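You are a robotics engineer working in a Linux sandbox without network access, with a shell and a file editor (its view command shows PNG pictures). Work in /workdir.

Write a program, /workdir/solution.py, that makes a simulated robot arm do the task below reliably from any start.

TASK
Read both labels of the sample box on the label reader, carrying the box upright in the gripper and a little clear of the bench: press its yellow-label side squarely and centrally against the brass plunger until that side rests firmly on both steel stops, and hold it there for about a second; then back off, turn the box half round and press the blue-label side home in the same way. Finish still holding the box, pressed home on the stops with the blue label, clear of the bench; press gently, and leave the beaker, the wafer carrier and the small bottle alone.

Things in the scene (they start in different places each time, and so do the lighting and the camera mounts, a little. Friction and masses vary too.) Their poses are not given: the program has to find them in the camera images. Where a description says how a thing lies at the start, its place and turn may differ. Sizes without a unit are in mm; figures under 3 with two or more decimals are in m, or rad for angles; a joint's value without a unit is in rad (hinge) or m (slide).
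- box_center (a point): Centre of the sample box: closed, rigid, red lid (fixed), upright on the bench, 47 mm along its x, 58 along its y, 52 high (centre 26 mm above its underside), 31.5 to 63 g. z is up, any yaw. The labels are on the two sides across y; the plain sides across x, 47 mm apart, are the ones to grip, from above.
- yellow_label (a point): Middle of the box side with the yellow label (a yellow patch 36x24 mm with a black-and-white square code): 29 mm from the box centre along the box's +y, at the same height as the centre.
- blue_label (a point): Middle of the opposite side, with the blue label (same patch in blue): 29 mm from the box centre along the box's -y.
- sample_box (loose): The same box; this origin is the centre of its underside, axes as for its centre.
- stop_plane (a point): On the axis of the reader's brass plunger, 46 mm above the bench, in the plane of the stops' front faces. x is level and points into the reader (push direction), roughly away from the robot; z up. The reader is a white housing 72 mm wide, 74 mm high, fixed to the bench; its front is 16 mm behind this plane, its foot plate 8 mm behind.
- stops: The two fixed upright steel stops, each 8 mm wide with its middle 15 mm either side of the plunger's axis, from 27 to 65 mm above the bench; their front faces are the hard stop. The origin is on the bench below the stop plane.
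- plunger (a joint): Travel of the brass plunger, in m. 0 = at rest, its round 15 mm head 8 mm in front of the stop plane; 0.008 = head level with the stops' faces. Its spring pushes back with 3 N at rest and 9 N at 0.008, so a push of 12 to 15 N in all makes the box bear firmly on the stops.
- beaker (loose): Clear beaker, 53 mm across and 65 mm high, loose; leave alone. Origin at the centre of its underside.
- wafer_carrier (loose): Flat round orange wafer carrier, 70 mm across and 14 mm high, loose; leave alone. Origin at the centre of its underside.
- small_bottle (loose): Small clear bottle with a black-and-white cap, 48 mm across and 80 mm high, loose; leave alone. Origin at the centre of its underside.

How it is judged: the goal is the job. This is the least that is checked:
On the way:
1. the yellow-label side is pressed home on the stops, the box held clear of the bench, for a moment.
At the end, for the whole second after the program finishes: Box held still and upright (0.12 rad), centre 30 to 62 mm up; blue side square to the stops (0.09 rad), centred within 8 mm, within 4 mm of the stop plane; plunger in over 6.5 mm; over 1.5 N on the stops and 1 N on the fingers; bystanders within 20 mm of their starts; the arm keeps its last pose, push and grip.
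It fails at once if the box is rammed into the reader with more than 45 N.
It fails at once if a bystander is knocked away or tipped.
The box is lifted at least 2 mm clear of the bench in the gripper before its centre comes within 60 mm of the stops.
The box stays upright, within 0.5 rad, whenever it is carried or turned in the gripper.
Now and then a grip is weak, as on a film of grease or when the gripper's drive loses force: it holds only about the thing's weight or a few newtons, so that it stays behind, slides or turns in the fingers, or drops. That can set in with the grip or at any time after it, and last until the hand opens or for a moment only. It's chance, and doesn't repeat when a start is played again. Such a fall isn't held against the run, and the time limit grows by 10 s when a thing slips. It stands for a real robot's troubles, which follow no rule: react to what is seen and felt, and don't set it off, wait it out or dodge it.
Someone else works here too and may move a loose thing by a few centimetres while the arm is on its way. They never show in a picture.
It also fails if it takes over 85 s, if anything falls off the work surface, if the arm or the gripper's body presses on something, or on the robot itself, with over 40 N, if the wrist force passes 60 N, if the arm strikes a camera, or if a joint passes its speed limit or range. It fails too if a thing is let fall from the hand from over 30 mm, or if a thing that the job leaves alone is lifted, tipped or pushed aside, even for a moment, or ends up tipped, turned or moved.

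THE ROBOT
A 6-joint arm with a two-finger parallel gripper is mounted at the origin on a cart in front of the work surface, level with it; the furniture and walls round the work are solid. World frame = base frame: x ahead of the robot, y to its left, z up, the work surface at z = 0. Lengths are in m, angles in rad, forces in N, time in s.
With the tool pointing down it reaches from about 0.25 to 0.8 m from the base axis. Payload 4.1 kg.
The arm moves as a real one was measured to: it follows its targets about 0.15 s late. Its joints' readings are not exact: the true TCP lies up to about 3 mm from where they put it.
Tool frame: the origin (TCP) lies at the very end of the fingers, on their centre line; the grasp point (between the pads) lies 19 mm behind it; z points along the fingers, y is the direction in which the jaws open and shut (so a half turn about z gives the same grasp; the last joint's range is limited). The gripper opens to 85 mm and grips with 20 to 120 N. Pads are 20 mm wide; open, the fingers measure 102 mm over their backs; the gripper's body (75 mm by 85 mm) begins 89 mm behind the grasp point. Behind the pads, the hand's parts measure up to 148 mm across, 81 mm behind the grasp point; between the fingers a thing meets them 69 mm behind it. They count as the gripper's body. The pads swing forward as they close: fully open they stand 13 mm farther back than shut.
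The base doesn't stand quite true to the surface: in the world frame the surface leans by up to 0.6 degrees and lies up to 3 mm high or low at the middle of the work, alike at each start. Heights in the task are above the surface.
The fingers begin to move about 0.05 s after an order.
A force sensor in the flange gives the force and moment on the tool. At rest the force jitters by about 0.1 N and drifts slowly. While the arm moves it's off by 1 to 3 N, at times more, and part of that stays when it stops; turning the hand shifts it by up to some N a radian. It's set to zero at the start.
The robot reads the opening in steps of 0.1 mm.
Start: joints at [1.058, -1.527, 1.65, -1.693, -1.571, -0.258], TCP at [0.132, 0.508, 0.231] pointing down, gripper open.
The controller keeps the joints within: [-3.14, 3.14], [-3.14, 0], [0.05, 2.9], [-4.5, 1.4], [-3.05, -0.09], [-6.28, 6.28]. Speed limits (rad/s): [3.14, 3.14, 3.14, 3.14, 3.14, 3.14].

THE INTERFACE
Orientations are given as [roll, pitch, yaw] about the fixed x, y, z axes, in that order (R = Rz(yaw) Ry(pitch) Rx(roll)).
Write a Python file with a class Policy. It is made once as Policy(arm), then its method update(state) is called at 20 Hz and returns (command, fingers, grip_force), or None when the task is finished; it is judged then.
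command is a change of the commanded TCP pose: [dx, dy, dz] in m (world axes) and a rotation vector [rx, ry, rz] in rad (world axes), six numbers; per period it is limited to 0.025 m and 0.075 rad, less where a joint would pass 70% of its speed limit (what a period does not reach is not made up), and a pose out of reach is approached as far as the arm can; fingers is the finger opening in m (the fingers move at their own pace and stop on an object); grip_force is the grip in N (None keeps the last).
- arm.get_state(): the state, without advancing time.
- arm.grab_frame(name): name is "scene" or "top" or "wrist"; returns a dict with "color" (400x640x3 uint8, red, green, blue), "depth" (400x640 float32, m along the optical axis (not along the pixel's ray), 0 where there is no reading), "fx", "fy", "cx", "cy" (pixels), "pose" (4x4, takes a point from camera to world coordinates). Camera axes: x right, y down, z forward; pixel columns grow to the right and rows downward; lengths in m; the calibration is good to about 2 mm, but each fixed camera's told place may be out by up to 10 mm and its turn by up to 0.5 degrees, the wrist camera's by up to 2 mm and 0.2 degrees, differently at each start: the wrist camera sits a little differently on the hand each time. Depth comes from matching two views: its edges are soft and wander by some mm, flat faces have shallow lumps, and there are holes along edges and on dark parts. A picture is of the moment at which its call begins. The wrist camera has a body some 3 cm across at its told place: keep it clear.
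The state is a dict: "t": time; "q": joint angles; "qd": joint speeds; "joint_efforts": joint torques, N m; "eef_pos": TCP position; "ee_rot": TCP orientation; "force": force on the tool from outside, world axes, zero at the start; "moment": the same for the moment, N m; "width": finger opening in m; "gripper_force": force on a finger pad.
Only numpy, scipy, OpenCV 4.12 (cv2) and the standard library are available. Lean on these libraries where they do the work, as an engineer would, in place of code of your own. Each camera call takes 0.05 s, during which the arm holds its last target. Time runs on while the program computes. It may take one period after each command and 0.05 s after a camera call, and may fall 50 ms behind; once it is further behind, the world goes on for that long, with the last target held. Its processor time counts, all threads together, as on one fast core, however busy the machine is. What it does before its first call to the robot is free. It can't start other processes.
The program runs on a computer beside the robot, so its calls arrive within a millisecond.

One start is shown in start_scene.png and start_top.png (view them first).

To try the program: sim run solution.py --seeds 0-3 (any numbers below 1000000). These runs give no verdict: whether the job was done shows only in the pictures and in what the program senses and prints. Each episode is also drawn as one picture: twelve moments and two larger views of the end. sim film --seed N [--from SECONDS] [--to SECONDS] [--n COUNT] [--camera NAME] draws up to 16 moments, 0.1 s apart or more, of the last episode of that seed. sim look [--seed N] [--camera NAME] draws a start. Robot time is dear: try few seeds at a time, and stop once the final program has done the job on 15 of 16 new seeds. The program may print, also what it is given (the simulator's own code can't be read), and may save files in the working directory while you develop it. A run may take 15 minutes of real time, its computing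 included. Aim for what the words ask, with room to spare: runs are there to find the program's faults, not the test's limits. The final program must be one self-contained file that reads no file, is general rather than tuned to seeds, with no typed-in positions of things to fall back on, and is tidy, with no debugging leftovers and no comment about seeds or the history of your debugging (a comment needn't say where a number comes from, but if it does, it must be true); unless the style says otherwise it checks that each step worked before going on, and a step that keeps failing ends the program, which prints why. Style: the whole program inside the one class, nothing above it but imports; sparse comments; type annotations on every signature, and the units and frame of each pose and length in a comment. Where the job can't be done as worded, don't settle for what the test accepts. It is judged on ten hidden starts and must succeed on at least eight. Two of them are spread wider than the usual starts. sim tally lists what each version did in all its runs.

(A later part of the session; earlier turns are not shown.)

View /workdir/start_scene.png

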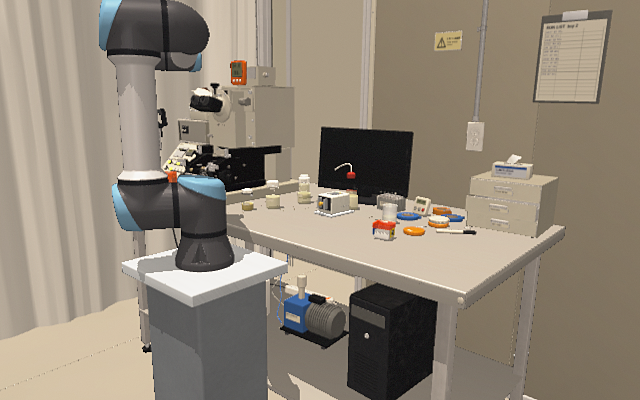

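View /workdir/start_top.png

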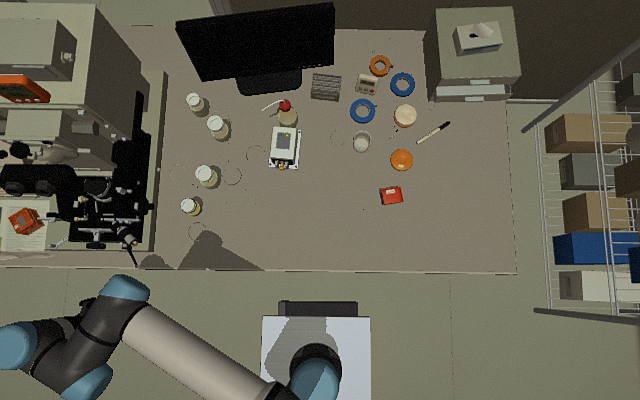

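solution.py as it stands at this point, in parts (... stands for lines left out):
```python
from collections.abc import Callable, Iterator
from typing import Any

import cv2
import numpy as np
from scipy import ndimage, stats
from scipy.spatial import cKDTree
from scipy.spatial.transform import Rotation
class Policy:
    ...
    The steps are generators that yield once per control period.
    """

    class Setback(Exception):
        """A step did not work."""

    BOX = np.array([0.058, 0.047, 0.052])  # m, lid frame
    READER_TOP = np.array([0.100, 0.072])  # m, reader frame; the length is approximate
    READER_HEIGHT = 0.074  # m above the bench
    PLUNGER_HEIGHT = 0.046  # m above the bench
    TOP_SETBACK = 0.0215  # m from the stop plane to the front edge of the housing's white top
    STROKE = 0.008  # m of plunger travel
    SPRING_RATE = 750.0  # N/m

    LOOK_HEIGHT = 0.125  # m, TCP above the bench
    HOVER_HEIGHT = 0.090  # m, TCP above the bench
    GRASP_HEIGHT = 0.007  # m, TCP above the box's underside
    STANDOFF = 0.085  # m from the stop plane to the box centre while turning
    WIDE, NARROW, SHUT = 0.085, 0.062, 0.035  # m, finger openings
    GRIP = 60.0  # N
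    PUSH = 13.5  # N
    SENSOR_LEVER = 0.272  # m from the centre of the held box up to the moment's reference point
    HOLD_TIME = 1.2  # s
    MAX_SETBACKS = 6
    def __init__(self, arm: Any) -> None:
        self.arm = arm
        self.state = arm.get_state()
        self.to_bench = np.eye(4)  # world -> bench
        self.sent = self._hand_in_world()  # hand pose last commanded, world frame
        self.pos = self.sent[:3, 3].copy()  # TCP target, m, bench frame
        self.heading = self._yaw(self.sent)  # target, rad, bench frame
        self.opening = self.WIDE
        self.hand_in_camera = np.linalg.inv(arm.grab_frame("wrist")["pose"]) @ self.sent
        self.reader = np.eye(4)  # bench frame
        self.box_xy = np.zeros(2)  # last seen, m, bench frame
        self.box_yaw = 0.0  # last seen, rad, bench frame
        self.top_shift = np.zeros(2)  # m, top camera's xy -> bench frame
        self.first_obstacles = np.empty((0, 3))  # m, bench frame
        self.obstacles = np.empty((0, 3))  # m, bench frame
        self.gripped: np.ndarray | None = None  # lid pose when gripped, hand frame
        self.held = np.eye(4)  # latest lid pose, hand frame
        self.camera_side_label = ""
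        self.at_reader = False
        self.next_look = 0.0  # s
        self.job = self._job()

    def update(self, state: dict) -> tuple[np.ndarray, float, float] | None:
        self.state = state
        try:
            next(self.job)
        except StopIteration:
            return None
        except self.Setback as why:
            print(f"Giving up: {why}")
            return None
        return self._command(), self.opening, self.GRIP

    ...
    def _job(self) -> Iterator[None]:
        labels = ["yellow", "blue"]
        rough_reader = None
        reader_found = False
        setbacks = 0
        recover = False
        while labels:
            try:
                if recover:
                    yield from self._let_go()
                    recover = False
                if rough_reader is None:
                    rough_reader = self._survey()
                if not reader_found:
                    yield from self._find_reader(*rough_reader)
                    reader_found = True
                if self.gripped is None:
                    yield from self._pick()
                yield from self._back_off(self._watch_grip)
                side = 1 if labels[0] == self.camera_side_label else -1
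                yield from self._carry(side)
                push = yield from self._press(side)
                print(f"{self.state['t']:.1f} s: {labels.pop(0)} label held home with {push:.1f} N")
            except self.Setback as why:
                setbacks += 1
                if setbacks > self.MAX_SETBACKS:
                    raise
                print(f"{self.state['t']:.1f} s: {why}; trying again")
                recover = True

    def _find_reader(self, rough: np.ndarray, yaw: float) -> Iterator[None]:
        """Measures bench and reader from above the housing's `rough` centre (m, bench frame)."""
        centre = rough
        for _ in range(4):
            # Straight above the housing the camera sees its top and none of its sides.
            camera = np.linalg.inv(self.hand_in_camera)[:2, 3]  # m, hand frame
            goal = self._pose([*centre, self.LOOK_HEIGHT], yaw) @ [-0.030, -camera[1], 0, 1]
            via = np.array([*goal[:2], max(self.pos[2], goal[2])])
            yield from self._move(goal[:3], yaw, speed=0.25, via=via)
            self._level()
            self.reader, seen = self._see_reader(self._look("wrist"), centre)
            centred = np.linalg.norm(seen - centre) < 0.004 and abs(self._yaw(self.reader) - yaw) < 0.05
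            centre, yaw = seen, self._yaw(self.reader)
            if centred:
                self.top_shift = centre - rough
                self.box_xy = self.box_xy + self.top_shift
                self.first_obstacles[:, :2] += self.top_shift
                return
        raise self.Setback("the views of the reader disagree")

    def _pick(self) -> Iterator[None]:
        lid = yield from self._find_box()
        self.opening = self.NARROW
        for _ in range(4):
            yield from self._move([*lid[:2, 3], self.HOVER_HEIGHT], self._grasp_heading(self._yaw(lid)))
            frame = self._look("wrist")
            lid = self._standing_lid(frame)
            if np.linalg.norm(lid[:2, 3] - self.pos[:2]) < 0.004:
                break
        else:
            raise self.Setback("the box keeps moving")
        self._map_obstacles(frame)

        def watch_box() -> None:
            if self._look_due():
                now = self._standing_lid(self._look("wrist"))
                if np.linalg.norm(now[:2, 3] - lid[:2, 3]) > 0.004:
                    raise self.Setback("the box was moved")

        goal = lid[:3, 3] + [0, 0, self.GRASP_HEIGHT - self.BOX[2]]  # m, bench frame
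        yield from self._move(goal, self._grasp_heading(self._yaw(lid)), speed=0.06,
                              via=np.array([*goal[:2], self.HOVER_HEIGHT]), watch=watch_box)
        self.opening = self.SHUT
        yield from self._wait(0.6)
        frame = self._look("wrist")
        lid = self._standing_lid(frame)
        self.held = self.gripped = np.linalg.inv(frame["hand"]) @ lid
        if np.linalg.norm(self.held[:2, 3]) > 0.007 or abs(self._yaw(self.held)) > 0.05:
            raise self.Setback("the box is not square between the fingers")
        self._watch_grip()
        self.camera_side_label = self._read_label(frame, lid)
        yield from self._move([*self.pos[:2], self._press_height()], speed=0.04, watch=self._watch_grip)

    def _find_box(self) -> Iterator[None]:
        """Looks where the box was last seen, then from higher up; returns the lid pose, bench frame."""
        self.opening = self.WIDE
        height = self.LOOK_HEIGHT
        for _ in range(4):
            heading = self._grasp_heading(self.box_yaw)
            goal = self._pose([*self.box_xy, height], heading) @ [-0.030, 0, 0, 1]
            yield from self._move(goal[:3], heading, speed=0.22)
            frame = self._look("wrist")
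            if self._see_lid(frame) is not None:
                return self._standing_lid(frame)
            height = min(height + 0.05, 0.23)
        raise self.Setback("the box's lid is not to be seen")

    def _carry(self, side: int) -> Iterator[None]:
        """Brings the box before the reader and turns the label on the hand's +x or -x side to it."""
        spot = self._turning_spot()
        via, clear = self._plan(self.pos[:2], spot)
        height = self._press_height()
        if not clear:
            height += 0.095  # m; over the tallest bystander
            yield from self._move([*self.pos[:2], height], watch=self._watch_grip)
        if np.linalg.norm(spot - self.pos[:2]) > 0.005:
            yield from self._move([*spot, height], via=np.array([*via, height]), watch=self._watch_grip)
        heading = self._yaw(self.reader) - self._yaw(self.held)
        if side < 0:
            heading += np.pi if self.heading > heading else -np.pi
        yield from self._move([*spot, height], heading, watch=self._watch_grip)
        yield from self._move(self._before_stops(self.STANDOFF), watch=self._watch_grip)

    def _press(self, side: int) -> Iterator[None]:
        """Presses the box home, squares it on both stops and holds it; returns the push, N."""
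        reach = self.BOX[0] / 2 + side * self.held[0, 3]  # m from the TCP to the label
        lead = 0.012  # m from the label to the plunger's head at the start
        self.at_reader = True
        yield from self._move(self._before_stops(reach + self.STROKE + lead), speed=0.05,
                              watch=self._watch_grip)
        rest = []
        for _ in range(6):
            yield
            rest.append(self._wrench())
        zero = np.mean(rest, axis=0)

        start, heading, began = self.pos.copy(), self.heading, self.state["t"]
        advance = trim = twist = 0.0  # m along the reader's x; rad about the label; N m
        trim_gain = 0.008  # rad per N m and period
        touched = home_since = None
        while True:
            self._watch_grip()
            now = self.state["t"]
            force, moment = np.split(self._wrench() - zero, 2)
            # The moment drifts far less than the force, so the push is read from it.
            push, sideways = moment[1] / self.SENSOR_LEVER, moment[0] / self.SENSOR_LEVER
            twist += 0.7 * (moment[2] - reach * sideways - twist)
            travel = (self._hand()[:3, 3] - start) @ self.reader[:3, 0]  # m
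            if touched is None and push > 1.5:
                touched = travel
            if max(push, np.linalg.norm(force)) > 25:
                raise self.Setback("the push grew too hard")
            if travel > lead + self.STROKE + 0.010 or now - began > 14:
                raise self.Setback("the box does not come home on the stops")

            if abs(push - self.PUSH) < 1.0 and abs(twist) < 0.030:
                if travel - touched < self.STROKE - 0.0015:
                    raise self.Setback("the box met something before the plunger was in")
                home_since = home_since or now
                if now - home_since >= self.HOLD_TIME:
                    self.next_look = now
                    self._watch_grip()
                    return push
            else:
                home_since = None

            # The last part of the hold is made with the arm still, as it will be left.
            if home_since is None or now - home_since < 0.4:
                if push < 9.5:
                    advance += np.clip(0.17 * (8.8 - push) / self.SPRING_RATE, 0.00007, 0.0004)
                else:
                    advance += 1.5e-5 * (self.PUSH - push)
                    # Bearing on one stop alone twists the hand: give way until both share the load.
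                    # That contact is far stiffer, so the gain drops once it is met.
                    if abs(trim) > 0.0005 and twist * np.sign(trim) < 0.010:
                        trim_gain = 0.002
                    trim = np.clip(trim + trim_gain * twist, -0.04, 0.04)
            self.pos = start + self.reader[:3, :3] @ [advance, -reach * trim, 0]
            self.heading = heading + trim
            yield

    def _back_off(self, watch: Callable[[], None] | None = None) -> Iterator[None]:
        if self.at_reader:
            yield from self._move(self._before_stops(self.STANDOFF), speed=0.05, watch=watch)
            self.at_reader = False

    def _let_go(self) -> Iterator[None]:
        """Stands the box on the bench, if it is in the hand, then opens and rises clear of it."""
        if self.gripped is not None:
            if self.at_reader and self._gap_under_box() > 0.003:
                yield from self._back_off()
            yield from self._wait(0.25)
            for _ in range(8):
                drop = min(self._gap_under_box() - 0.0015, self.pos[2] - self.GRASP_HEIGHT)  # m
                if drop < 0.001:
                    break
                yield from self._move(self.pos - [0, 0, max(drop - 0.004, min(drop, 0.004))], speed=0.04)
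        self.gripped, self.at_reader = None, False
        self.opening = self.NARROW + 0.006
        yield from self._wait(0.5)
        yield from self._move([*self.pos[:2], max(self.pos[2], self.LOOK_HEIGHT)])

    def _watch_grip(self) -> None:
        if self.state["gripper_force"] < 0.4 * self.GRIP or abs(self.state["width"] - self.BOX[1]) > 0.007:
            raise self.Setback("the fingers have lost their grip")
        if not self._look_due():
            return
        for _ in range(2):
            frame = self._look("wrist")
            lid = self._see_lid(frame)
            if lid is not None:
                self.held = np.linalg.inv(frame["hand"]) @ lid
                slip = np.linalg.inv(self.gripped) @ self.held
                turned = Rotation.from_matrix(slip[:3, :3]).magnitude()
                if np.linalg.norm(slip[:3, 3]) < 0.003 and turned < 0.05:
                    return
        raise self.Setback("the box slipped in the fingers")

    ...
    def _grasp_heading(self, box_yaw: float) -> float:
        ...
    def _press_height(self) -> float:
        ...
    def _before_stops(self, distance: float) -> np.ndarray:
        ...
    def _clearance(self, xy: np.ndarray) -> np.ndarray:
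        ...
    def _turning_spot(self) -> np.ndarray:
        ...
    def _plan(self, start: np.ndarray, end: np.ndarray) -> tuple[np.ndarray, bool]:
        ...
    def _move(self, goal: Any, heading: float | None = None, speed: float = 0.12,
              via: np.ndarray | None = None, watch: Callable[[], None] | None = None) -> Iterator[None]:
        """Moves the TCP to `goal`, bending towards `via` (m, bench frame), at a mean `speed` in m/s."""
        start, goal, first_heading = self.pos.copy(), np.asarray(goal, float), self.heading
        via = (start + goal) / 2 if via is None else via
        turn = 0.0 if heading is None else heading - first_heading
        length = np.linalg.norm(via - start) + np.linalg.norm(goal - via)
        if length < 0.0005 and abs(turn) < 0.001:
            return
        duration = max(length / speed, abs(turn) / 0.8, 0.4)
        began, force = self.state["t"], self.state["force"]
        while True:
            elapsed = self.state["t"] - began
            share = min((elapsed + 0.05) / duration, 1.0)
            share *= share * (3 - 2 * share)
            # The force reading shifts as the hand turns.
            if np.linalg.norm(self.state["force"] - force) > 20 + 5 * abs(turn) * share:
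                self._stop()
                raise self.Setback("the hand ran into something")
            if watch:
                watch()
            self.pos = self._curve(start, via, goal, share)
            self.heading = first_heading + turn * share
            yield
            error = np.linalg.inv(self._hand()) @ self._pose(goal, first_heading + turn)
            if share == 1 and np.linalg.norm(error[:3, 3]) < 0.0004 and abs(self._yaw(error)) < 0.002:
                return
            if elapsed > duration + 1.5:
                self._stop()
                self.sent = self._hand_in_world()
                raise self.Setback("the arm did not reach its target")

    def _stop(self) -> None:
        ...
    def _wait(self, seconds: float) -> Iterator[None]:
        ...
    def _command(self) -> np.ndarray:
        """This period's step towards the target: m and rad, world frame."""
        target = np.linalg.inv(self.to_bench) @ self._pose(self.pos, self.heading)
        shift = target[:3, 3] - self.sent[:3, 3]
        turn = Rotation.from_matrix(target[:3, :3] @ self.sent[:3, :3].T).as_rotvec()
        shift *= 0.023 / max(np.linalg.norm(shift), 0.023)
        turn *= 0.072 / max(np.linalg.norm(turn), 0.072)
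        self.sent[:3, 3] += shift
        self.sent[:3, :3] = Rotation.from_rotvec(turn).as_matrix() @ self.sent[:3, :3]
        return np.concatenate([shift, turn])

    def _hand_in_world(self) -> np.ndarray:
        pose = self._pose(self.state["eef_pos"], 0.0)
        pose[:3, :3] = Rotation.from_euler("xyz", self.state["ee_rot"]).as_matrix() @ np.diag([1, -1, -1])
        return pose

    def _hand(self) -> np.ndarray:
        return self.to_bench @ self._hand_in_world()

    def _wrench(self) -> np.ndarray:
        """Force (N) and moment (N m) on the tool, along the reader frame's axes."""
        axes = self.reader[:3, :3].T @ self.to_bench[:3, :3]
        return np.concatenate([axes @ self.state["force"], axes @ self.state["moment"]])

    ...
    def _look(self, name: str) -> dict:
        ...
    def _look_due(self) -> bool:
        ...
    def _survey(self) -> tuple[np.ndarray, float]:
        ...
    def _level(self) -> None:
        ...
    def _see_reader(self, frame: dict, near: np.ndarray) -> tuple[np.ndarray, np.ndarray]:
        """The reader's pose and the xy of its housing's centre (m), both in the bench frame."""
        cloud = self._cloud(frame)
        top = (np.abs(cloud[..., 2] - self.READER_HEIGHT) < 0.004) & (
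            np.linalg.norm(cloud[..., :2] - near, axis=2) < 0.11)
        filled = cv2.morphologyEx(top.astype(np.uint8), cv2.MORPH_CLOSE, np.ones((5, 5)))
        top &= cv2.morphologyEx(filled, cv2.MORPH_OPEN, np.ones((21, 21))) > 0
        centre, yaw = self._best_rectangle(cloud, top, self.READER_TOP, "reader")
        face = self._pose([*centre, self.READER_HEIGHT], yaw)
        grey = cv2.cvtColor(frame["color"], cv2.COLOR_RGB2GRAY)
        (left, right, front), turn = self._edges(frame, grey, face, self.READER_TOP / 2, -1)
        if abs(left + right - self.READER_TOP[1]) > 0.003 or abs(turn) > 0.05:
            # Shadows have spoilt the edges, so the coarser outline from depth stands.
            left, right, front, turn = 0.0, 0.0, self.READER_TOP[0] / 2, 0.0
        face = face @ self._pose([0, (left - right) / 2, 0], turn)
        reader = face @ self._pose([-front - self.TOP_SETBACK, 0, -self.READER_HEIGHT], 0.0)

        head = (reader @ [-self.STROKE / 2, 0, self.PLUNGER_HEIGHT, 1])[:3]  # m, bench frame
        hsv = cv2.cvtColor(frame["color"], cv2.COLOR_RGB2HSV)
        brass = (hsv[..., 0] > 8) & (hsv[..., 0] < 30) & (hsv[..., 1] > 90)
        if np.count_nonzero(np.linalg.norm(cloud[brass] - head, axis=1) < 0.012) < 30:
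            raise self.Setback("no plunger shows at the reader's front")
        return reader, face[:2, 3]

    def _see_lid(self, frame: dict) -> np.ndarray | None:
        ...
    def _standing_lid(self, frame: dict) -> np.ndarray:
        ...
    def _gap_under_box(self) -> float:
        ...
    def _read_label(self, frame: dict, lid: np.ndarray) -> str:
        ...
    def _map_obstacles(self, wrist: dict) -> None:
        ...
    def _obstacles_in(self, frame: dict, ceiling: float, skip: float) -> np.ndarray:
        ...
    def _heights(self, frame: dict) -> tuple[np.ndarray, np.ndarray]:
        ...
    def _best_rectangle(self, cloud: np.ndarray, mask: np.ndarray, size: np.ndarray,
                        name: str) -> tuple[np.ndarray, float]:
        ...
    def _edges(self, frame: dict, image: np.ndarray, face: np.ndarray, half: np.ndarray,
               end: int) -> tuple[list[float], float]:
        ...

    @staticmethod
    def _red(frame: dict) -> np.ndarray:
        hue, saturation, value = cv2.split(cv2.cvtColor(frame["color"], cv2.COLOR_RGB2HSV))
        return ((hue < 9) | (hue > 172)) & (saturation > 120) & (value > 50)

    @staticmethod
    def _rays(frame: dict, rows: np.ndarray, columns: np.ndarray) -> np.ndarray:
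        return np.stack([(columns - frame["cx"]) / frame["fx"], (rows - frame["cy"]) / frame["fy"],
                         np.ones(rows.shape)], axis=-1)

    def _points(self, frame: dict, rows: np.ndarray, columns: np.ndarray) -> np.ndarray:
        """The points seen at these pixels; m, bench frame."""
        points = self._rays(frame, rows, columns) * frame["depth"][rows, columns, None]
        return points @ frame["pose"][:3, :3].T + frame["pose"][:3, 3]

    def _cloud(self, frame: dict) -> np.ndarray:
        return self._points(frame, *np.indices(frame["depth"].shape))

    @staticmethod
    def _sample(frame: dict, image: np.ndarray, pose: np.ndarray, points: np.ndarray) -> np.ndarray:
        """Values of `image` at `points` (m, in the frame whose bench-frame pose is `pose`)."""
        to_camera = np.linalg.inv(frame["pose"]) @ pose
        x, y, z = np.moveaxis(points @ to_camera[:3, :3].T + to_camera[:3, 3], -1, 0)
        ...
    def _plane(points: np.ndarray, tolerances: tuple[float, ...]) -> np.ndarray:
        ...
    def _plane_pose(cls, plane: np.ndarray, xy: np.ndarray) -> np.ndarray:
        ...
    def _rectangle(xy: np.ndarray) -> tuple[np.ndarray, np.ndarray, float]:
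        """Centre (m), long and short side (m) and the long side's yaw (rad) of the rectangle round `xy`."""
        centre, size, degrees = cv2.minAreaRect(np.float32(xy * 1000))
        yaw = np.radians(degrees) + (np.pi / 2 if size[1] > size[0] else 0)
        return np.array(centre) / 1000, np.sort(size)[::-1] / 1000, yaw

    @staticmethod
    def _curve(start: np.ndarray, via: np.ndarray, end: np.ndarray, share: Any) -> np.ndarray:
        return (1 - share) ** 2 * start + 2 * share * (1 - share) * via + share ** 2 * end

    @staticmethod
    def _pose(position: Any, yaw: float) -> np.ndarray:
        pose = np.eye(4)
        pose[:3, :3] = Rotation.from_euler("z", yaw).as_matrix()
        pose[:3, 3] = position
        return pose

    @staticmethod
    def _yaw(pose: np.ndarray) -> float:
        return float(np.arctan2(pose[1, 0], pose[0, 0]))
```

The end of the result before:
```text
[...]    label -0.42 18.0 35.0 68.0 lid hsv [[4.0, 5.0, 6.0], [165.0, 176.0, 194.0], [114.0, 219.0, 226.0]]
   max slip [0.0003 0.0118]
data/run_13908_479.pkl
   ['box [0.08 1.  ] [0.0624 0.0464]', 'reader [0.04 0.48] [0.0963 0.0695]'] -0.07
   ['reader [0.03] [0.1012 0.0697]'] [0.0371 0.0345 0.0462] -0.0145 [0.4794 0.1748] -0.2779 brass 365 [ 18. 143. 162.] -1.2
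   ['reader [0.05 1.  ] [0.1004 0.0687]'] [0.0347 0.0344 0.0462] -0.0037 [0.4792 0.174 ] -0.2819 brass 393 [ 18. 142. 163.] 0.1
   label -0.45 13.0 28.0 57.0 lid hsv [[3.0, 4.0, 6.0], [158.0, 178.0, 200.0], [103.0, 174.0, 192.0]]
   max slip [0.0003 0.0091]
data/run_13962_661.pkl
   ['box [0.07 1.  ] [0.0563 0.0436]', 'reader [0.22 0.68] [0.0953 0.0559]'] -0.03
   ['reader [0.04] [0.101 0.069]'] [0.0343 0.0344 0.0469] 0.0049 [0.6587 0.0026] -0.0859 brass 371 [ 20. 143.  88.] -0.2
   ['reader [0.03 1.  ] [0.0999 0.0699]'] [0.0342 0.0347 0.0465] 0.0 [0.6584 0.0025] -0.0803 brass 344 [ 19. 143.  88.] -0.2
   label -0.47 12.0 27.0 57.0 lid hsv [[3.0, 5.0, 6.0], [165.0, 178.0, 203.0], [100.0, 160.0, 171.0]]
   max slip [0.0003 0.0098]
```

```bash
cd /workdir; python3 - <<'E'
s=open('solution.py').read()
def rep(a,b):
    global s
    assert s.count(a)==1,a
    s=s.replace(a,b)
rep("np.array([0.100, 0.072])  # m, reader frame; the length is approximate","np.array([0.100, 0.069])  # m, reader frame; the flat within the rounded edges")
rep("self.READER_TOP[1]) > 0.003","self.READER_TOP[1]) > 0.004")
rep("(hue < 9)","(hue < 10)")
open('solution.py','w').write(s)
E
cat > inj.py <<'E'

Base2=Policy
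class Policy(Base2):
    until=0; stage=0; t0=None
    def update(s,st):
        if st['t']<s.until+.3: st=dict(st,gripper_force=60.,width=.0445)
        r=super().update(st)
        if r is None: return r
        go=False
        if s.gripped is not None:
            v=np.abs(st['qd'])
            if s.stage==0: go=v[0]>.25
            elif s.stage==1: go=(s.L[-1].get('p',{}).get('push') or 0)>12.5
            elif s.stage==2: go=v[5]>.9
        if go: s.stage+=1; s.until=st['t']+.2; print('inject',s.stage,st['t'])
        return (r[0],.050,20) if st['t']<s.until and s.gripped is not None else r
E
cat solution.py devtail.py inj.py > devinj.py; sim run devinj.py --seeds 7-8
```

```text
seed 7: stopped at 44.05 s: the program stopped with an error, or used up its computing time (44.05 s, 0.05 s of it while the program computed)
  peaks (forces smoothed over 0.04 s; joint_speed as a share of its limit): {'wrist_N': 15.15, 'joint_speed': 0.46}
  printed:
    Traceback (most recent call last):
      File "/workdir/devinj.py", line 698, in update
        r=super().update(st)
      File "/workdir/devinj.py", line 690, in update
        pickle.dump(dict(L=s.L,F=s.F,plan=getattr(s,'plan',None),reader=s.reader,to_bench=s.to_bench),open(n,'wb'))
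        ~~~~~~~~~~~^^^^^^^^^^^^^^^^^^^^^^^^^^^^^^^^^^^^^^^^^^^^^^^^^^^^^^^^^^^^^^^^^^^^^^^^^^^^^^^^^^^^^^^^^^^^^^^^
    OSError: [Errno 27] File too large
    plan [ 0.446 -0.025] [0.38  0.107] via [-0.06  0.  ] True room 0.034 spot off 0.0
    inject 1 10.1
    10.3 s: the box slipped in the fingers; trying again
    plan [0.37 0.06] [0.38  0.107] via [0. 0.] True room 0.035 spot off 0.0
    inject 2 26.05
    26.2 s: the box slipped in the fingers; trying again
    30.8 s: the box's lid is not to be seen; trying again
    34.1 s: the box's lid is not to be seen; trying again
    37.4 s: the box's lid is not to be seen; trying again
    40.7 s: the box's lid is not to be seen; trying again
    Giving up: the box's lid is not to be seen
    data/run_14216_463.pkl
seed 8: stopped at 45.61 s: the program stopped with an error, or used up its computing time (45.61 s, 0.06 s of it while the program computed)
  peaks (forces smoothed over 0.04 s; joint_speed as a share of its limit): {'wrist_N': 13.3, 'joint_speed': 0.3}; upsets: ['sample_box was moved 16 mm at 4.6 s']
  printed:
    Traceback (most recent call last):
      File "/workdir/devinj.py", line 698, in update
        r=super().update(st)
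      File "/workdir/devinj.py", line 690, in update
        pickle.dump(dict(L=s.L,F=s.F,plan=getattr(s,'plan',None),reader=s.reader,to_bench=s.to_bench),open(n,'wb'))
        ~~~~~~~~~~~^^^^^^^^^^^^^^^^^^^^^^^^^^^^^^^^^^^^^^^^^^^^^^^^^^^^^^^^^^^^^^^^^^^^^^^^^^^^^^^^^^^^^^^^^^^^^^^^
    OSError: [Errno 27] File too large
    plan [ 0.433 -0.207] [0.407 0.073] via [0. 0.] True room 0.04 spot off 0.0
    inject 1 10.1083
    10.3 s: the box slipped in the fingers; trying again
    15.9 s: the fingers have lost their grip; trying again
    plan [ 0.421 -0.098] [0.407 0.073] via [0. 0.] True room 0.04 spot off 0.0
    inject 2 30.9583
    31.1 s: the box slipped in the fingers; trying again
    35.7 s: the box's lid is not to be seen; trying again
    39.0 s: the box's lid is not to be seen; trying again
    42.3 s: the box's lid is not to be seen; trying again
    Giving up: the box's lid is not to be seen
    data/run_14227_490.pkl
seed 7 drawn, picture: /workdir/pics/film_12_7.png
seed 8 drawn, picture: /workdir/pics/film_12_8.png
2 run
```

```bash
cd /workdir; ls -la data; sim film --seed 7 --from 25.9 --to 28 --n 12 --camera wrist;  sim film --seed 8 --from 30.8 --to 32.5 --n 12 --camera wrist
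```

View /workdir/pics/film_12_7.png

```text
total 262896
drwxr-xr-x 2 agent agent     4096 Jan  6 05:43 .
drwxr-xr-x 4 agent agent     4096 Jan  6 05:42 ..
-rw-r--r-- 1 agent agent 21880301 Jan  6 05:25 probe_1799213117.pkl
-rw-r--r-- 1 agent agent 20477515 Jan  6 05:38 run_13885_521.pkl
-rw-r--r-- 1 agent agent 20425245 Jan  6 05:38 run_13888_606.pkl
-rw-r--r-- 1 agent agent 20464763 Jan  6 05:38 run_13890_597.pkl
-rw-r--r-- 1 agent agent 20505165 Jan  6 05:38 run_13908_479.pkl
-rw-r--r-- 1 agent agent 20456739 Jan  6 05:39 run_13962_661.pkl
-rw-r--r-- 1 agent agent 67108864 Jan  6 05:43 run_14216_463.pkl
-rw-r--r-- 1 agent agent 67108864 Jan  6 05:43 run_14227_490.pkl
-rw-r--r-- 1 agent agent  5377742 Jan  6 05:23 start_0_10039.pkl
-rw-r--r-- 1 agent agent  5377742 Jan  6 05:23 start_1_10072.pkl
picture: /workdir/pics/part_0_7.png
picture: /workdir/pics/part_1_8.png
```

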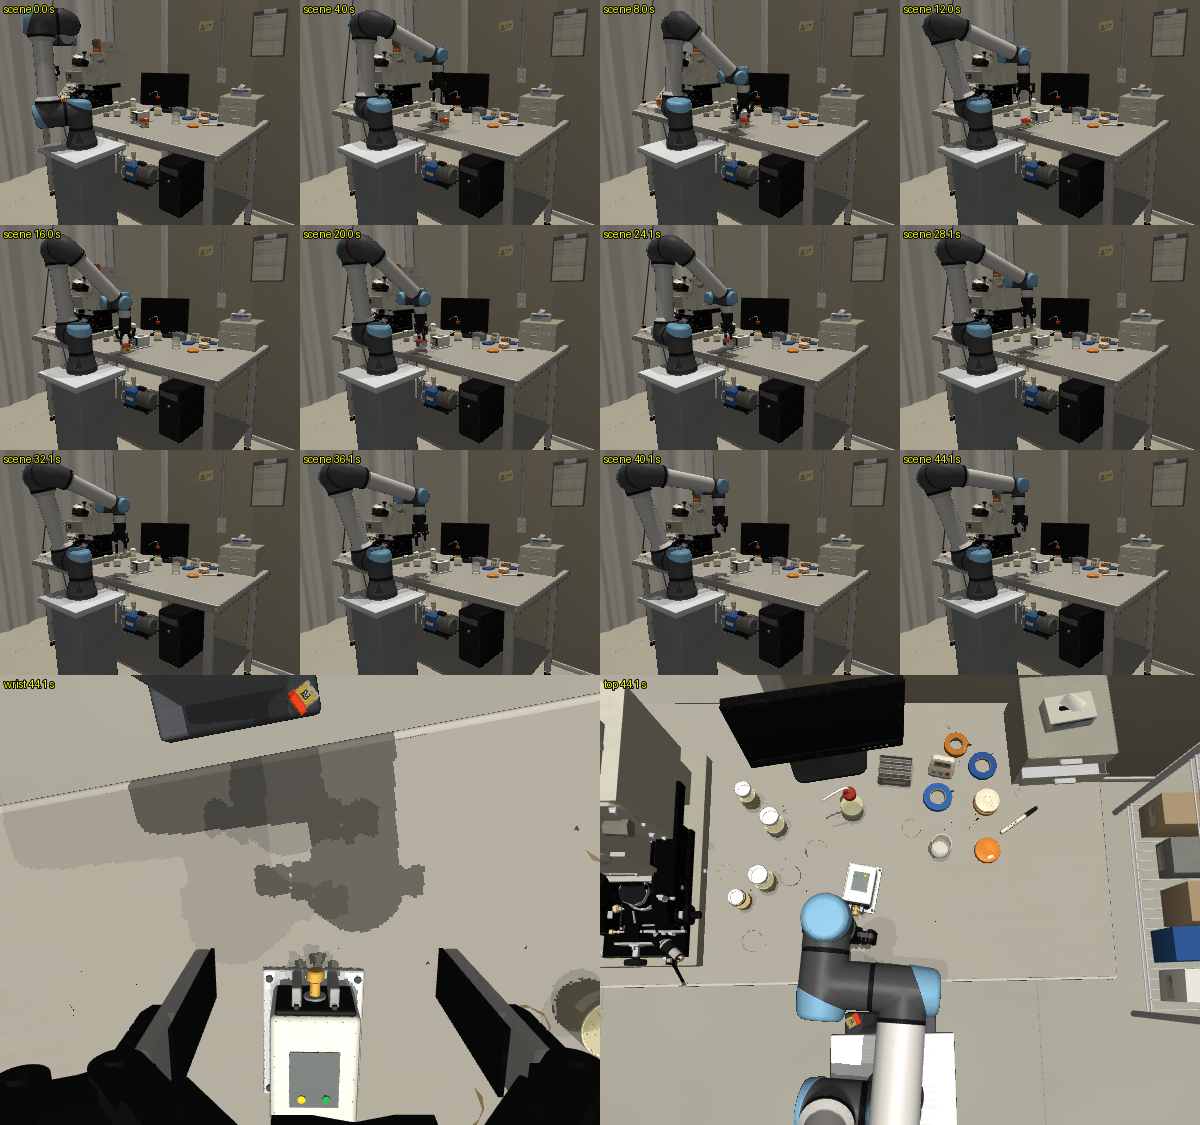

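View /workdir/pics/part_1_8.png

View /workdir/pics/film_12_8.png

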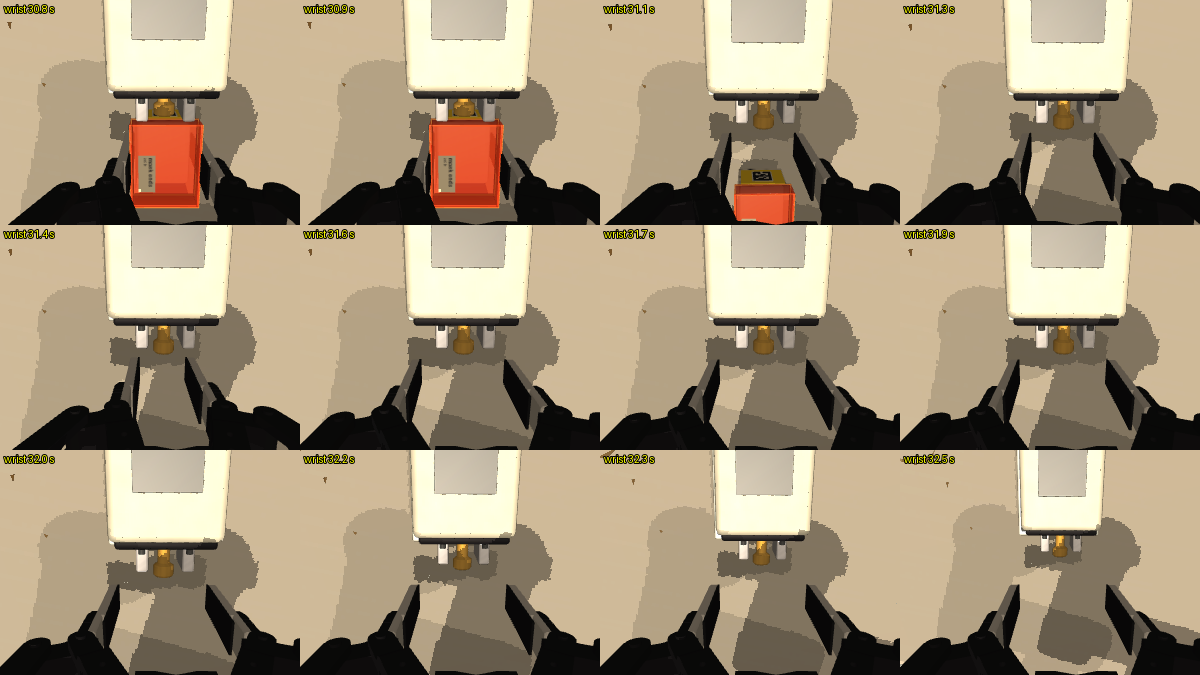

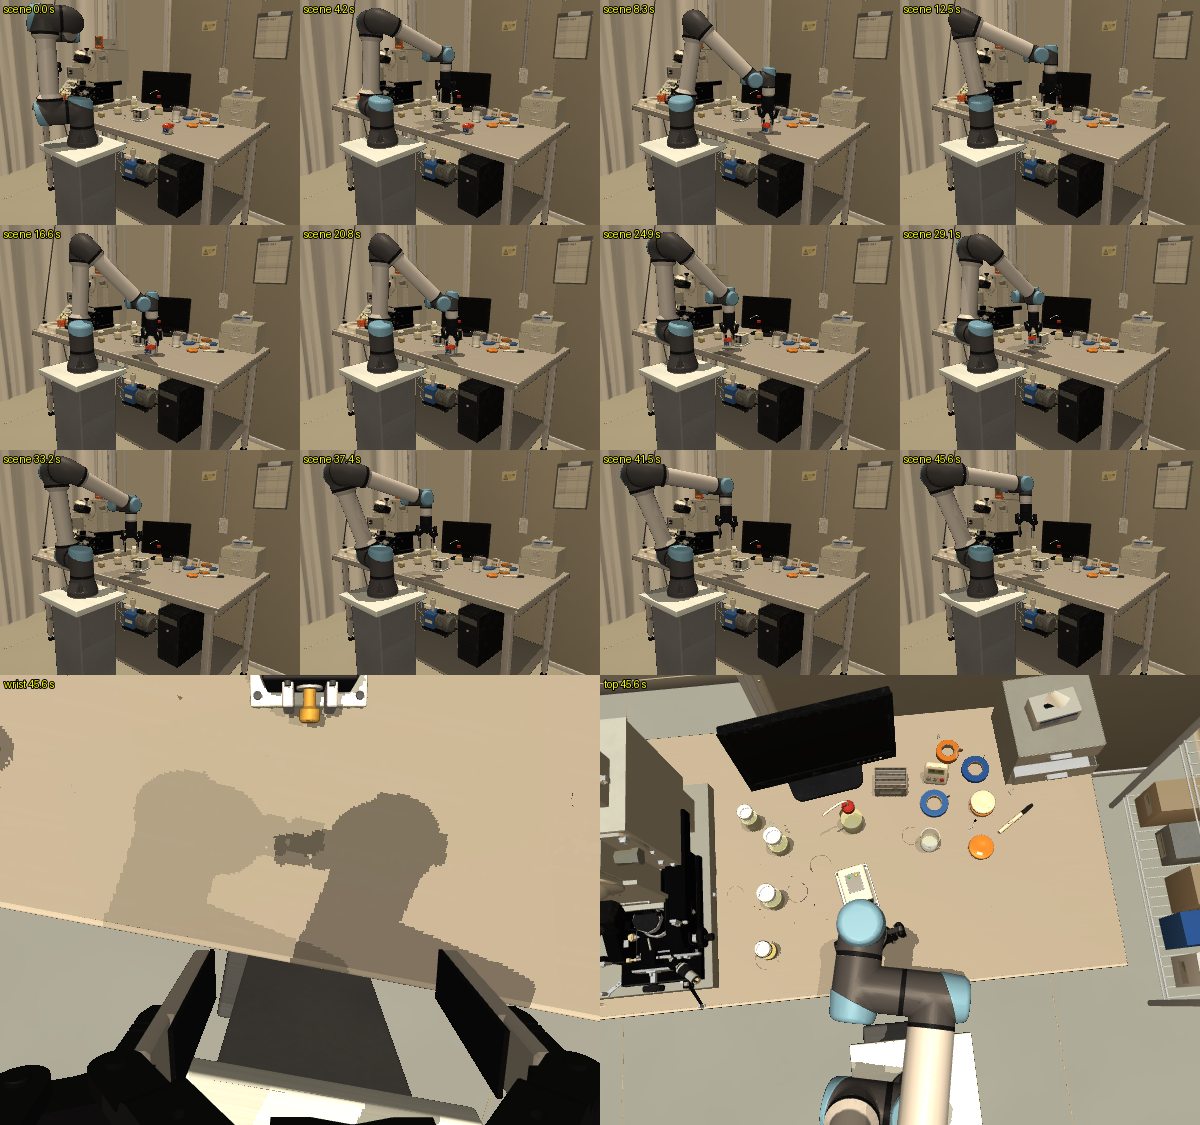

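```bash
cd /workdir; python3 - <<'E'
import pickle,numpy as np
u=pickle._Unpickler(open('data/run_14227_490.pkl','rb'))
try: u.load()
except Exception as e: print(repr(e))
L=[v for v in u.memo.values() if isinstance(v,dict) and 'gripper_force' in v]
for s in L:
    if 15<s['t']<16.6 or 8.2<s['t']<9: print(round(s['t'],2),s['width'],round(s['gripper_force'],1),s['force'].round(1),s['eef_pos'].round(4))
E
rm data/run_142*
```

```text
EOFError()
8.21 0.044671 61.5 [-2.3  5.1  7. ] [ 0.4337 -0.2074  0.0047]
8.26 0.044671 61.5 [-2.2  5.3  6.8] [ 0.4337 -0.2074  0.0047]
8.31 0.044671 61.5 [-2.1  5.3  6.8] [ 0.4337 -0.2074  0.0047]
8.36 0.044671 61.5 [-1.9  5.3  6.9] [ 0.4337 -0.2074  0.0047]
8.41 0.044671 61.5 [-2.1  5.1  6.9] [ 0.4337 -0.2074  0.0047]
8.46 0.044671 61.5 [-2.1  5.4  7.2] [ 0.4337 -0.2074  0.0047]
8.51 0.044671 61.5 [-2.2  5.2  7.1] [ 0.4337 -0.2074  0.0047]
8.66 0.044671 61.5 [-2.2  5.5  6.9] [ 0.4337 -0.2074  0.0047]
8.71 0.044671 61.0 [-1.7  5.1  1.1] [ 0.4336 -0.2073  0.0047]
8.81 0.044671 61.2 [-1.6  6.1 -0.7] [ 0.4333 -0.207   0.0077]
8.86 0.044671 61.2 [-1.8  6.1 -1.1] [ 0.4333 -0.2071  0.0097]
8.91 0.044671 61.2 [-1.5  5.8 -1.7] [ 0.4332 -0.207   0.0125]
15.06 0.061963000000000004 0.0 [-2.3  5.6  0.1] [ 0.4209 -0.098   0.0075]
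15.11 0.061963000000000004 0.0 [-2.   5.7 -0.1] [ 0.4209 -0.098   0.0064]
15.16 0.061963000000000004 0.0 [-1.9  5.6  0.6] [ 0.4209 -0.098   0.0057]
15.26 0.061963000000000004 0.0 [-1.8  5.6  0.8] [ 0.421  -0.098   0.0053]
15.31 0.061963000000000004 0.0 [-2.2  5.6  0.7] [ 0.421  -0.098   0.0052]
15.36 0.05606800000000001 0.0 [-2.   5.5  0.5] [ 0.421  -0.098   0.0052]
15.41 0.048601000000000005 0.0 [-1.8  5.8  0.2] [ 0.421  -0.098   0.0051]
15.46 0.044671 61.1 [-2.5  5.8  6. ] [ 0.4215 -0.0983  0.0056]
15.51 0.044671 61.1 [-2.2  5.5  7.9] [ 0.4215 -0.0983  0.0055]
15.56 0.044671 61.1 [-1.7  5.5  7.8] [ 0.4215 -0.0983  0.0056]
15.61 0.044671 62.2 [-2.4  5.8  5.4] [ 0.4215 -0.0983  0.0055]
15.66 0.044671 62.3 [-2.1  5.6  6.9] [ 0.4214 -0.0983  0.0055]
15.71 0.04585 24.9 [-2.2  5.6  0.9] [ 0.4212 -0.0981  0.0053]
15.76 0.04598100000000001 21.8 [-1.7  5.4  1.8] [ 0.4211 -0.0981  0.0052]
15.81 0.04598100000000001 20.7 [-1.7  5.3  1.8] [ 0.4211 -0.0981  0.0052]
15.86 0.04598100000000001 20.6 [-1.6  5.4  1.9] [ 0.4211 -0.0981  0.0052]
15.96 0.04598100000000001 20.6 [-1.8  5.3  2.3] [ 0.4211 -0.0981  0.0052]
16.01 0.04598100000000001 20.6 [-1.8  5.3  2.1] [ 0.4211 -0.0981  0.0052]
16.06 0.04598100000000001 20.6 [-1.9  5.5  2.3] [ 0.4211 -0.0981  0.0052]
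16.11 0.04598100000000001 20.6 [-1.7  5.5  2.2] [ 0.4211 -0.0981  0.0052]
16.21 0.04598100000000001 20.6 [-1.8  5.4  2.4] [ 0.4211 -0.0981  0.0052]
16.26 0.051876000000000005 0.0 [-2.   5.6  0.6] [ 0.421  -0.0981  0.0052]
16.31 0.05934300000000001 0.0 [-2.   5.8  0.4] [ 0.421  -0.098   0.0051]
16.36 0.066679 0.0 [-1.8  5.5  0.6] [ 0.421  -0.098   0.0051]
16.41 0.06798900000000001 0.0 [-1.9  5.6  0.5] [ 0.421  -0.098   0.0051]
16.46 0.06798900000000001 0.0 [-1.9  5.8  0.3] [ 0.421  -0.098   0.0051]
16.51 0.06798900000000001 0.0 [-1.8  5.7  0.5] [ 0.421  -0.098   0.0051]
16.56 0.06798900000000001 0.0 [-1.8  5.7  0.6] [ 0.421  -0.098   0.0051]
```

```bash
cd /workdir; python3 - <<'E'
s=open('solution.py').read()
def rep(a,b):
    global s
    assert s.count(a)==1,a
    s=s.replace(a,b)
rep("""            if self.at_reader and self._gap_under_box() > 0.003:
                yield from self._back_off()
            yield from self._wait(0.25)
""","""            if self.at_reader:
                # A loaded plunger would throw the box, so it is unloaded before anything else.
                yield from self._move(self.pos - (self.STROKE + 0.004) * self.reader[:3, 0], speed=0.05)
                if self._gap_under_box() > 0.003:
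                    yield from self._back_off()
            yield from self._wait(0.25)
""")
rep("< 0.4 * self.GRIP","< 0.6 * self.GRIP")
rep("np.clip(0.17 * (8.8 - push) / self.SPRING_RATE, 0.00007, 0.0004)","np.clip(0.2 * (9.0 - push) / self.SPRING_RATE, 0.0001, 0.0006)")
rep("""        height = self.LOOK_HEIGHT
        for _ in range(4):
""","""        for height in self.LOOK_HEIGHT + np.array([0, 0.03, 0.11, 0.03]):
""")
rep("""            height = min(height + 0.05, 0.23)
""","")
open('solution.py','w').write(s)
s=open('devtail.py').read()
rep("F=s.F,","F=s.F[:6]+s.F[6:][-14:],")
open('devtail.py','w').write(s)
s=open('inj.py').read()
rep("if s.stage==0: go=v[0]>.25","if s.stage==0: s.stage=1")
rep(">12.5",">2.5")
open('inj.py','w').write(s)
E
cat solution.py devtail.py inj.py > devinj.py; rm data/run_*; sim run devinj.py --seeds 9-10
```

```text
seed 9: ran (54.1 s)
  peaks (forces smoothed over 0.04 s; joint_speed as a share of its limit): {'wrist_N': 13.49, 'joint_speed': 0.4}; upsets: ['sample_box was moved 22 mm at 2.7 s']
  printed:
    plan [ 0.56  -0.034] [0.518 0.064] via [0. 0.] True room 0.03 spot off 0.0
    inject 2 15.45
    15.7 s: the box slipped in the fingers; trying again
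    17.6 s: the arm did not reach its target; trying again
    21.4 s: the arm did not reach its target; trying again
      side 1 F [-13.7  -0.3   3. ] M [-0.039  3.666  0.016] twist 0.019 trim -0.0025 touched 0.0117 stroke 0.0078 dur 4.8 held [-0.0002 -0.0009  0.0443] reader [0.602 0.08 ] 0.2
    33.6 s: yellow label held home with 13.5 N
    inject 3 36.0
    36.2 s: the box slipped in the fingers; trying again
      side -1 F [-13.1  -0.2   2.9] M [-0.056  3.663 -0.009] twist -0.005 trim -0.0012 touched 0.0090 stroke 0.0080 dur 4.9 held [-0.0002 -0.0008  0.0444] reader [0.602 0.08 ] 0.2
    52.8 s: blue label held home with 13.5 N
    data/run_14428_601.pkl
seed 10: ran (57.36 s, 0.11 s of it while the program computed)
  peaks (forces smoothed over 0.04 s; joint_speed as a share of its limit): {'wrist_N': 13.8, 'joint_speed': 0.4}
  printed:
    plan [ 0.477 -0.272] [0.524 0.09 ] via [ 0.   -0.06] True room 0.035 spot off 0.0
    inject 2 18.85
    19.1 s: the box slipped in the fingers; trying again
    21.1 s: the arm did not reach its target; trying again
    24.8 s: the arm did not reach its target; trying again
      side -1 F [-13.5  -1.    4.1] M [-0.163  3.68  -0.004] twist 0.016 trim -0.0013 touched 0.0119 stroke 0.0081 dur 4.4 held [-0.0003  0.0013  0.0446] reader [0.607 0.071] -0.23
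    36.9 s: yellow label held home with 13.5 N
    inject 3 39.25
    39.5 s: the box slipped in the fingers; trying again
      side 1 F [-13.2  -0.3   3.5] M [-0.086  3.668 -0.009] twist -0.002 trim -0.0033 touched 0.0117 stroke 0.0079 dur 5.6 held [-0.0002  0.0013  0.0446] reader [0.607 0.071] -0.23
    56.0 s: blue label held home with 13.5 N
    data/run_14396_606.pkl
seed 9 drawn, picture: /workdir/pics/film_14_9.png
seed 10 drawn, picture: /workdir/pics/film_14_10.png
2 run
```

```bash
cd /workdir; python3 - <<'E'
s=open('solution.py').read()
def rep(a,b):
    global s
    assert s.count(a)==1,a
    s=s.replace(a,b)
rep("""            if share == 1 and np.linalg.norm(error[:3, 3]) < 0.0004 and abs(self._yaw(error)) < 0.002:
                return
""","""            slack = 1 if elapsed < duration + 0.4 else 8  # under load the arm stays a little short
            near = np.linalg.norm(error[:3, 3]) < 0.0004 * slack and abs(self._yaw(error)) < 0.002 * slack
            if share == 1 and near:
                return
""")
rep("Callable, Iterator","Callable, Generator, Iterator")
rep("def _find_box(self) -> Iterator[None]","def _find_box(self) -> Generator[None, None, np.ndarray]")
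rep("def _press(self, side: int) -> Iterator[None]","def _press(self, side: int) -> Generator[None, None, float]")
rep("""        return self._command(), self.opening""","""        return self._command(), self.opening""")
rep("""    def _hand_in_world(self) -> np.ndarray:
""","""    def _hand_in_world(self) -> np.ndarray:
        \"\"\"The hand's measured pose; m, world frame.\"\"\"
""")
rep("""    def _hand(self) -> np.ndarray:
""","""    def _hand(self) -> np.ndarray:
        \"\"\"The hand's measured pose; m, bench frame.\"\"\"
""")
rep("""columns: np.ndarray) -> np.ndarray:
        return np.stack""","""columns: np.ndarray) -> np.ndarray:
        \"\"\"Rays through these pixels, per m of depth; camera frame.\"\"\"
        return np.stack""")
rep("""    def _cloud(self, frame: dict) -> np.ndarray:
""","""    def _cloud(self, frame: dict) -> np.ndarray:
        \"\"\"The point seen at every pixel; m, bench frame.\"\"\"
""")
rep("""share: Any) -> np.ndarray:
""","""share: Any) -> np.ndarray:
        \"\"\"The point at `share` of a quadratic Bezier curve; m, bench frame.\"\"\"
""")
rep("""    def _pose(position: Any, yaw: float) -> np.ndarray:
""","""    def _pose(position: Any, yaw: float) -> np.ndarray:
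        \"\"\"An upright pose from `position` (m) and `yaw` (rad), in their frame.\"\"\"
""")
rep("""    def _yaw(pose: np.ndarray) -> float:
""","""    def _yaw(pose: np.ndarray) -> float:
        \"\"\"Direction (rad) of the pose's x axis, in the pose's frame of reference.\"\"\"
""")
rep("""@ self.sent
        self.reader = np.eye(4)  # bench frame""","""@ self.sent  # m, camera frame
        self.reader = np.eye(4)  # pose, m, bench frame""")
rep("# hand pose last commanded, world frame","# hand pose last commanded, m, world frame")
rep("# lid pose when gripped, hand frame","# lid pose when gripped, m, hand frame")
rep("# latest lid pose, hand frame","# latest lid pose, m, hand frame")
rep("        self.opening = self.WIDE\n        self.hand_in","        self.opening = self.WIDE  # m\n        self.hand_in")
rep("        lid = yield from self._find_box()\n","        lid = yield from self._find_box()  # pose, m, bench frame\n")
rep("@ [-0.030, -camera[1], 0, 1]\n","@ [-0.030, -camera[1], 0, 1]  # m, bench frame\n")
rep("@ [-0.030, 0, 0, 1]\n","@ [-0.030, 0, 0, 1]  # m, bench frame\n")
rep("        spot = self._turning_spot()\n","        spot = self._turning_spot()  # m, bench frame\n")
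rep("        height = self._press_height()\n","        height = self._press_height()  # m above the bench\n")
rep("self.pos.copy(), self.heading, self.state[\"t\"]\n","self.pos.copy(), self.heading, self.state[\"t\"]  # m, rad (bench frame), s\n")
rep("slip = np.linalg.inv(self.gripped) @ self.held\n","slip = np.linalg.inv(self.gripped) @ self.held  # m, lid frame\n")
rep("@ self._pose(goal, first_heading + turn)\n","@ self._pose(goal, first_heading + turn)  # m, hand frame\n")
rep("        face = self._pose([*centre, self.READER_HEIGHT], yaw)\n","        face = self._pose([*centre, self.READER_HEIGHT], yaw)  # the housing's top; m, bench frame\n")
rep('''    def _watch_grip(self) -> None:
''','''    def _watch_grip(self) -> None:
        """Raises a Setback if the grip has weakened or the box has moved in the hand."""
''')
rep("""        rough_reader = None
""","""        rough_reader = None  # the housing's centre (m) and yaw (rad), bench frame
""")
open('solution.py','w').write(s)
E
awk 'length>118' solution.py; python3 -m pyflakes solution.py 2>/dev/null; sim run solution.py --seeds 100-107
```

```text
seed 100: ran (34.2 s, 0.05 s of it while the program computed)
  peaks (forces smoothed over 0.04 s; joint_speed as a share of its limit): {'wrist_N': 13.72, 'joint_speed': 0.4}
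  printed:
    20.3 s: yellow label held home with 13.5 N
    32.9 s: blue label held home with 13.4 N
seed 101: ran (31.95 s, 0.05 s of it while the program computed)
  peaks (forces smoothed over 0.04 s; joint_speed as a share of its limit): {'wrist_N': 13.42, 'joint_speed': 0.4}
  printed:
    18.9 s: yellow label held home with 13.5 N
    30.6 s: blue label held home with 13.3 N
seed 102: ran (31.0 s, 0.05 s of it while the program computed)
  peaks (forces smoothed over 0.04 s; joint_speed as a share of its limit): {'wrist_N': 13.35, 'joint_speed': 0.4}; upsets: ['sample_box was moved 26 mm at 4.0 s']
  printed:
    18.8 s: yellow label held home with 13.4 N
    29.6 s: blue label held home with 13.3 N
seed 103: ran (32.4 s)
  peaks (forces smoothed over 0.04 s; joint_speed as a share of its limit): {'wrist_N': 13.44, 'joint_speed': 0.4}; upsets: ['sample_box was moved 18 mm at 3.5 s']
  printed:
    18.3 s: yellow label held home with 13.5 N
    31.1 s: blue label held home with 13.5 N
seed 104: ran (45.25 s)
  peaks (forces smoothed over 0.04 s; joint_speed as a share of its limit): {'wrist_N': 13.49, 'joint_speed': 0.4}
  printed:
    12.2 s: the fingers have lost their grip; trying again
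    29.9 s: yellow label held home with 13.5 N
    43.9 s: blue label held home with 13.5 N
seed 105: ran (35.85 s)
  peaks (forces smoothed over 0.04 s; joint_speed as a share of its limit): {'wrist_N': 13.47, 'joint_speed': 0.55}; upsets: ['sample_box was moved 29 mm at 4.4 s']
  printed:
    21.6 s: yellow label held home with 13.5 N
    34.5 s: blue label held home with 13.5 N
seed 106: ran (36.9 s)
  peaks (forces smoothed over 0.04 s; joint_speed as a share of its limit): {'wrist_N': 1.48, 'joint_speed': 0.4}
  printed:
    8.6 s: the box is not where it was seen; trying again
    13.1 s: the box is not where it was seen; trying again
    17.6 s: the box is not where it was seen; trying again
    22.1 s: the box is not where it was seen; trying again
    26.6 s: the box is not where it was seen; trying again
    31.1 s: the box is not where it was seen; trying again
    Giving up: the box is not where it was seen
seed 107: ran (32.75 s)
  peaks (forces smoothed over 0.04 s; joint_speed as a share of its limit): {'wrist_N': 13.81, 'joint_speed': 0.4}
  printed:
    19.4 s: yellow label held home with 13.5 N
    31.4 s: blue label held home with 13.5 N
seed 100 drawn, picture: /workdir/pics/film_22_100.png
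seed 101 drawn, picture: /workdir/pics/film_22_101.png
seed 102 drawn, picture: /workdir/pics/film_22_102.png
seed 103 drawn, picture: /workdir/pics/film_22_103.png
seed 104 drawn, picture: /workdir/pics/film_22_104.png
seed 105 drawn, picture: /workdir/pics/film_22_105.png
seed 106 drawn, picture: /workdir/pics/film_22_106.png
seed 107 drawn, picture: /workdir/pics/film_22_107.png
8 run
```

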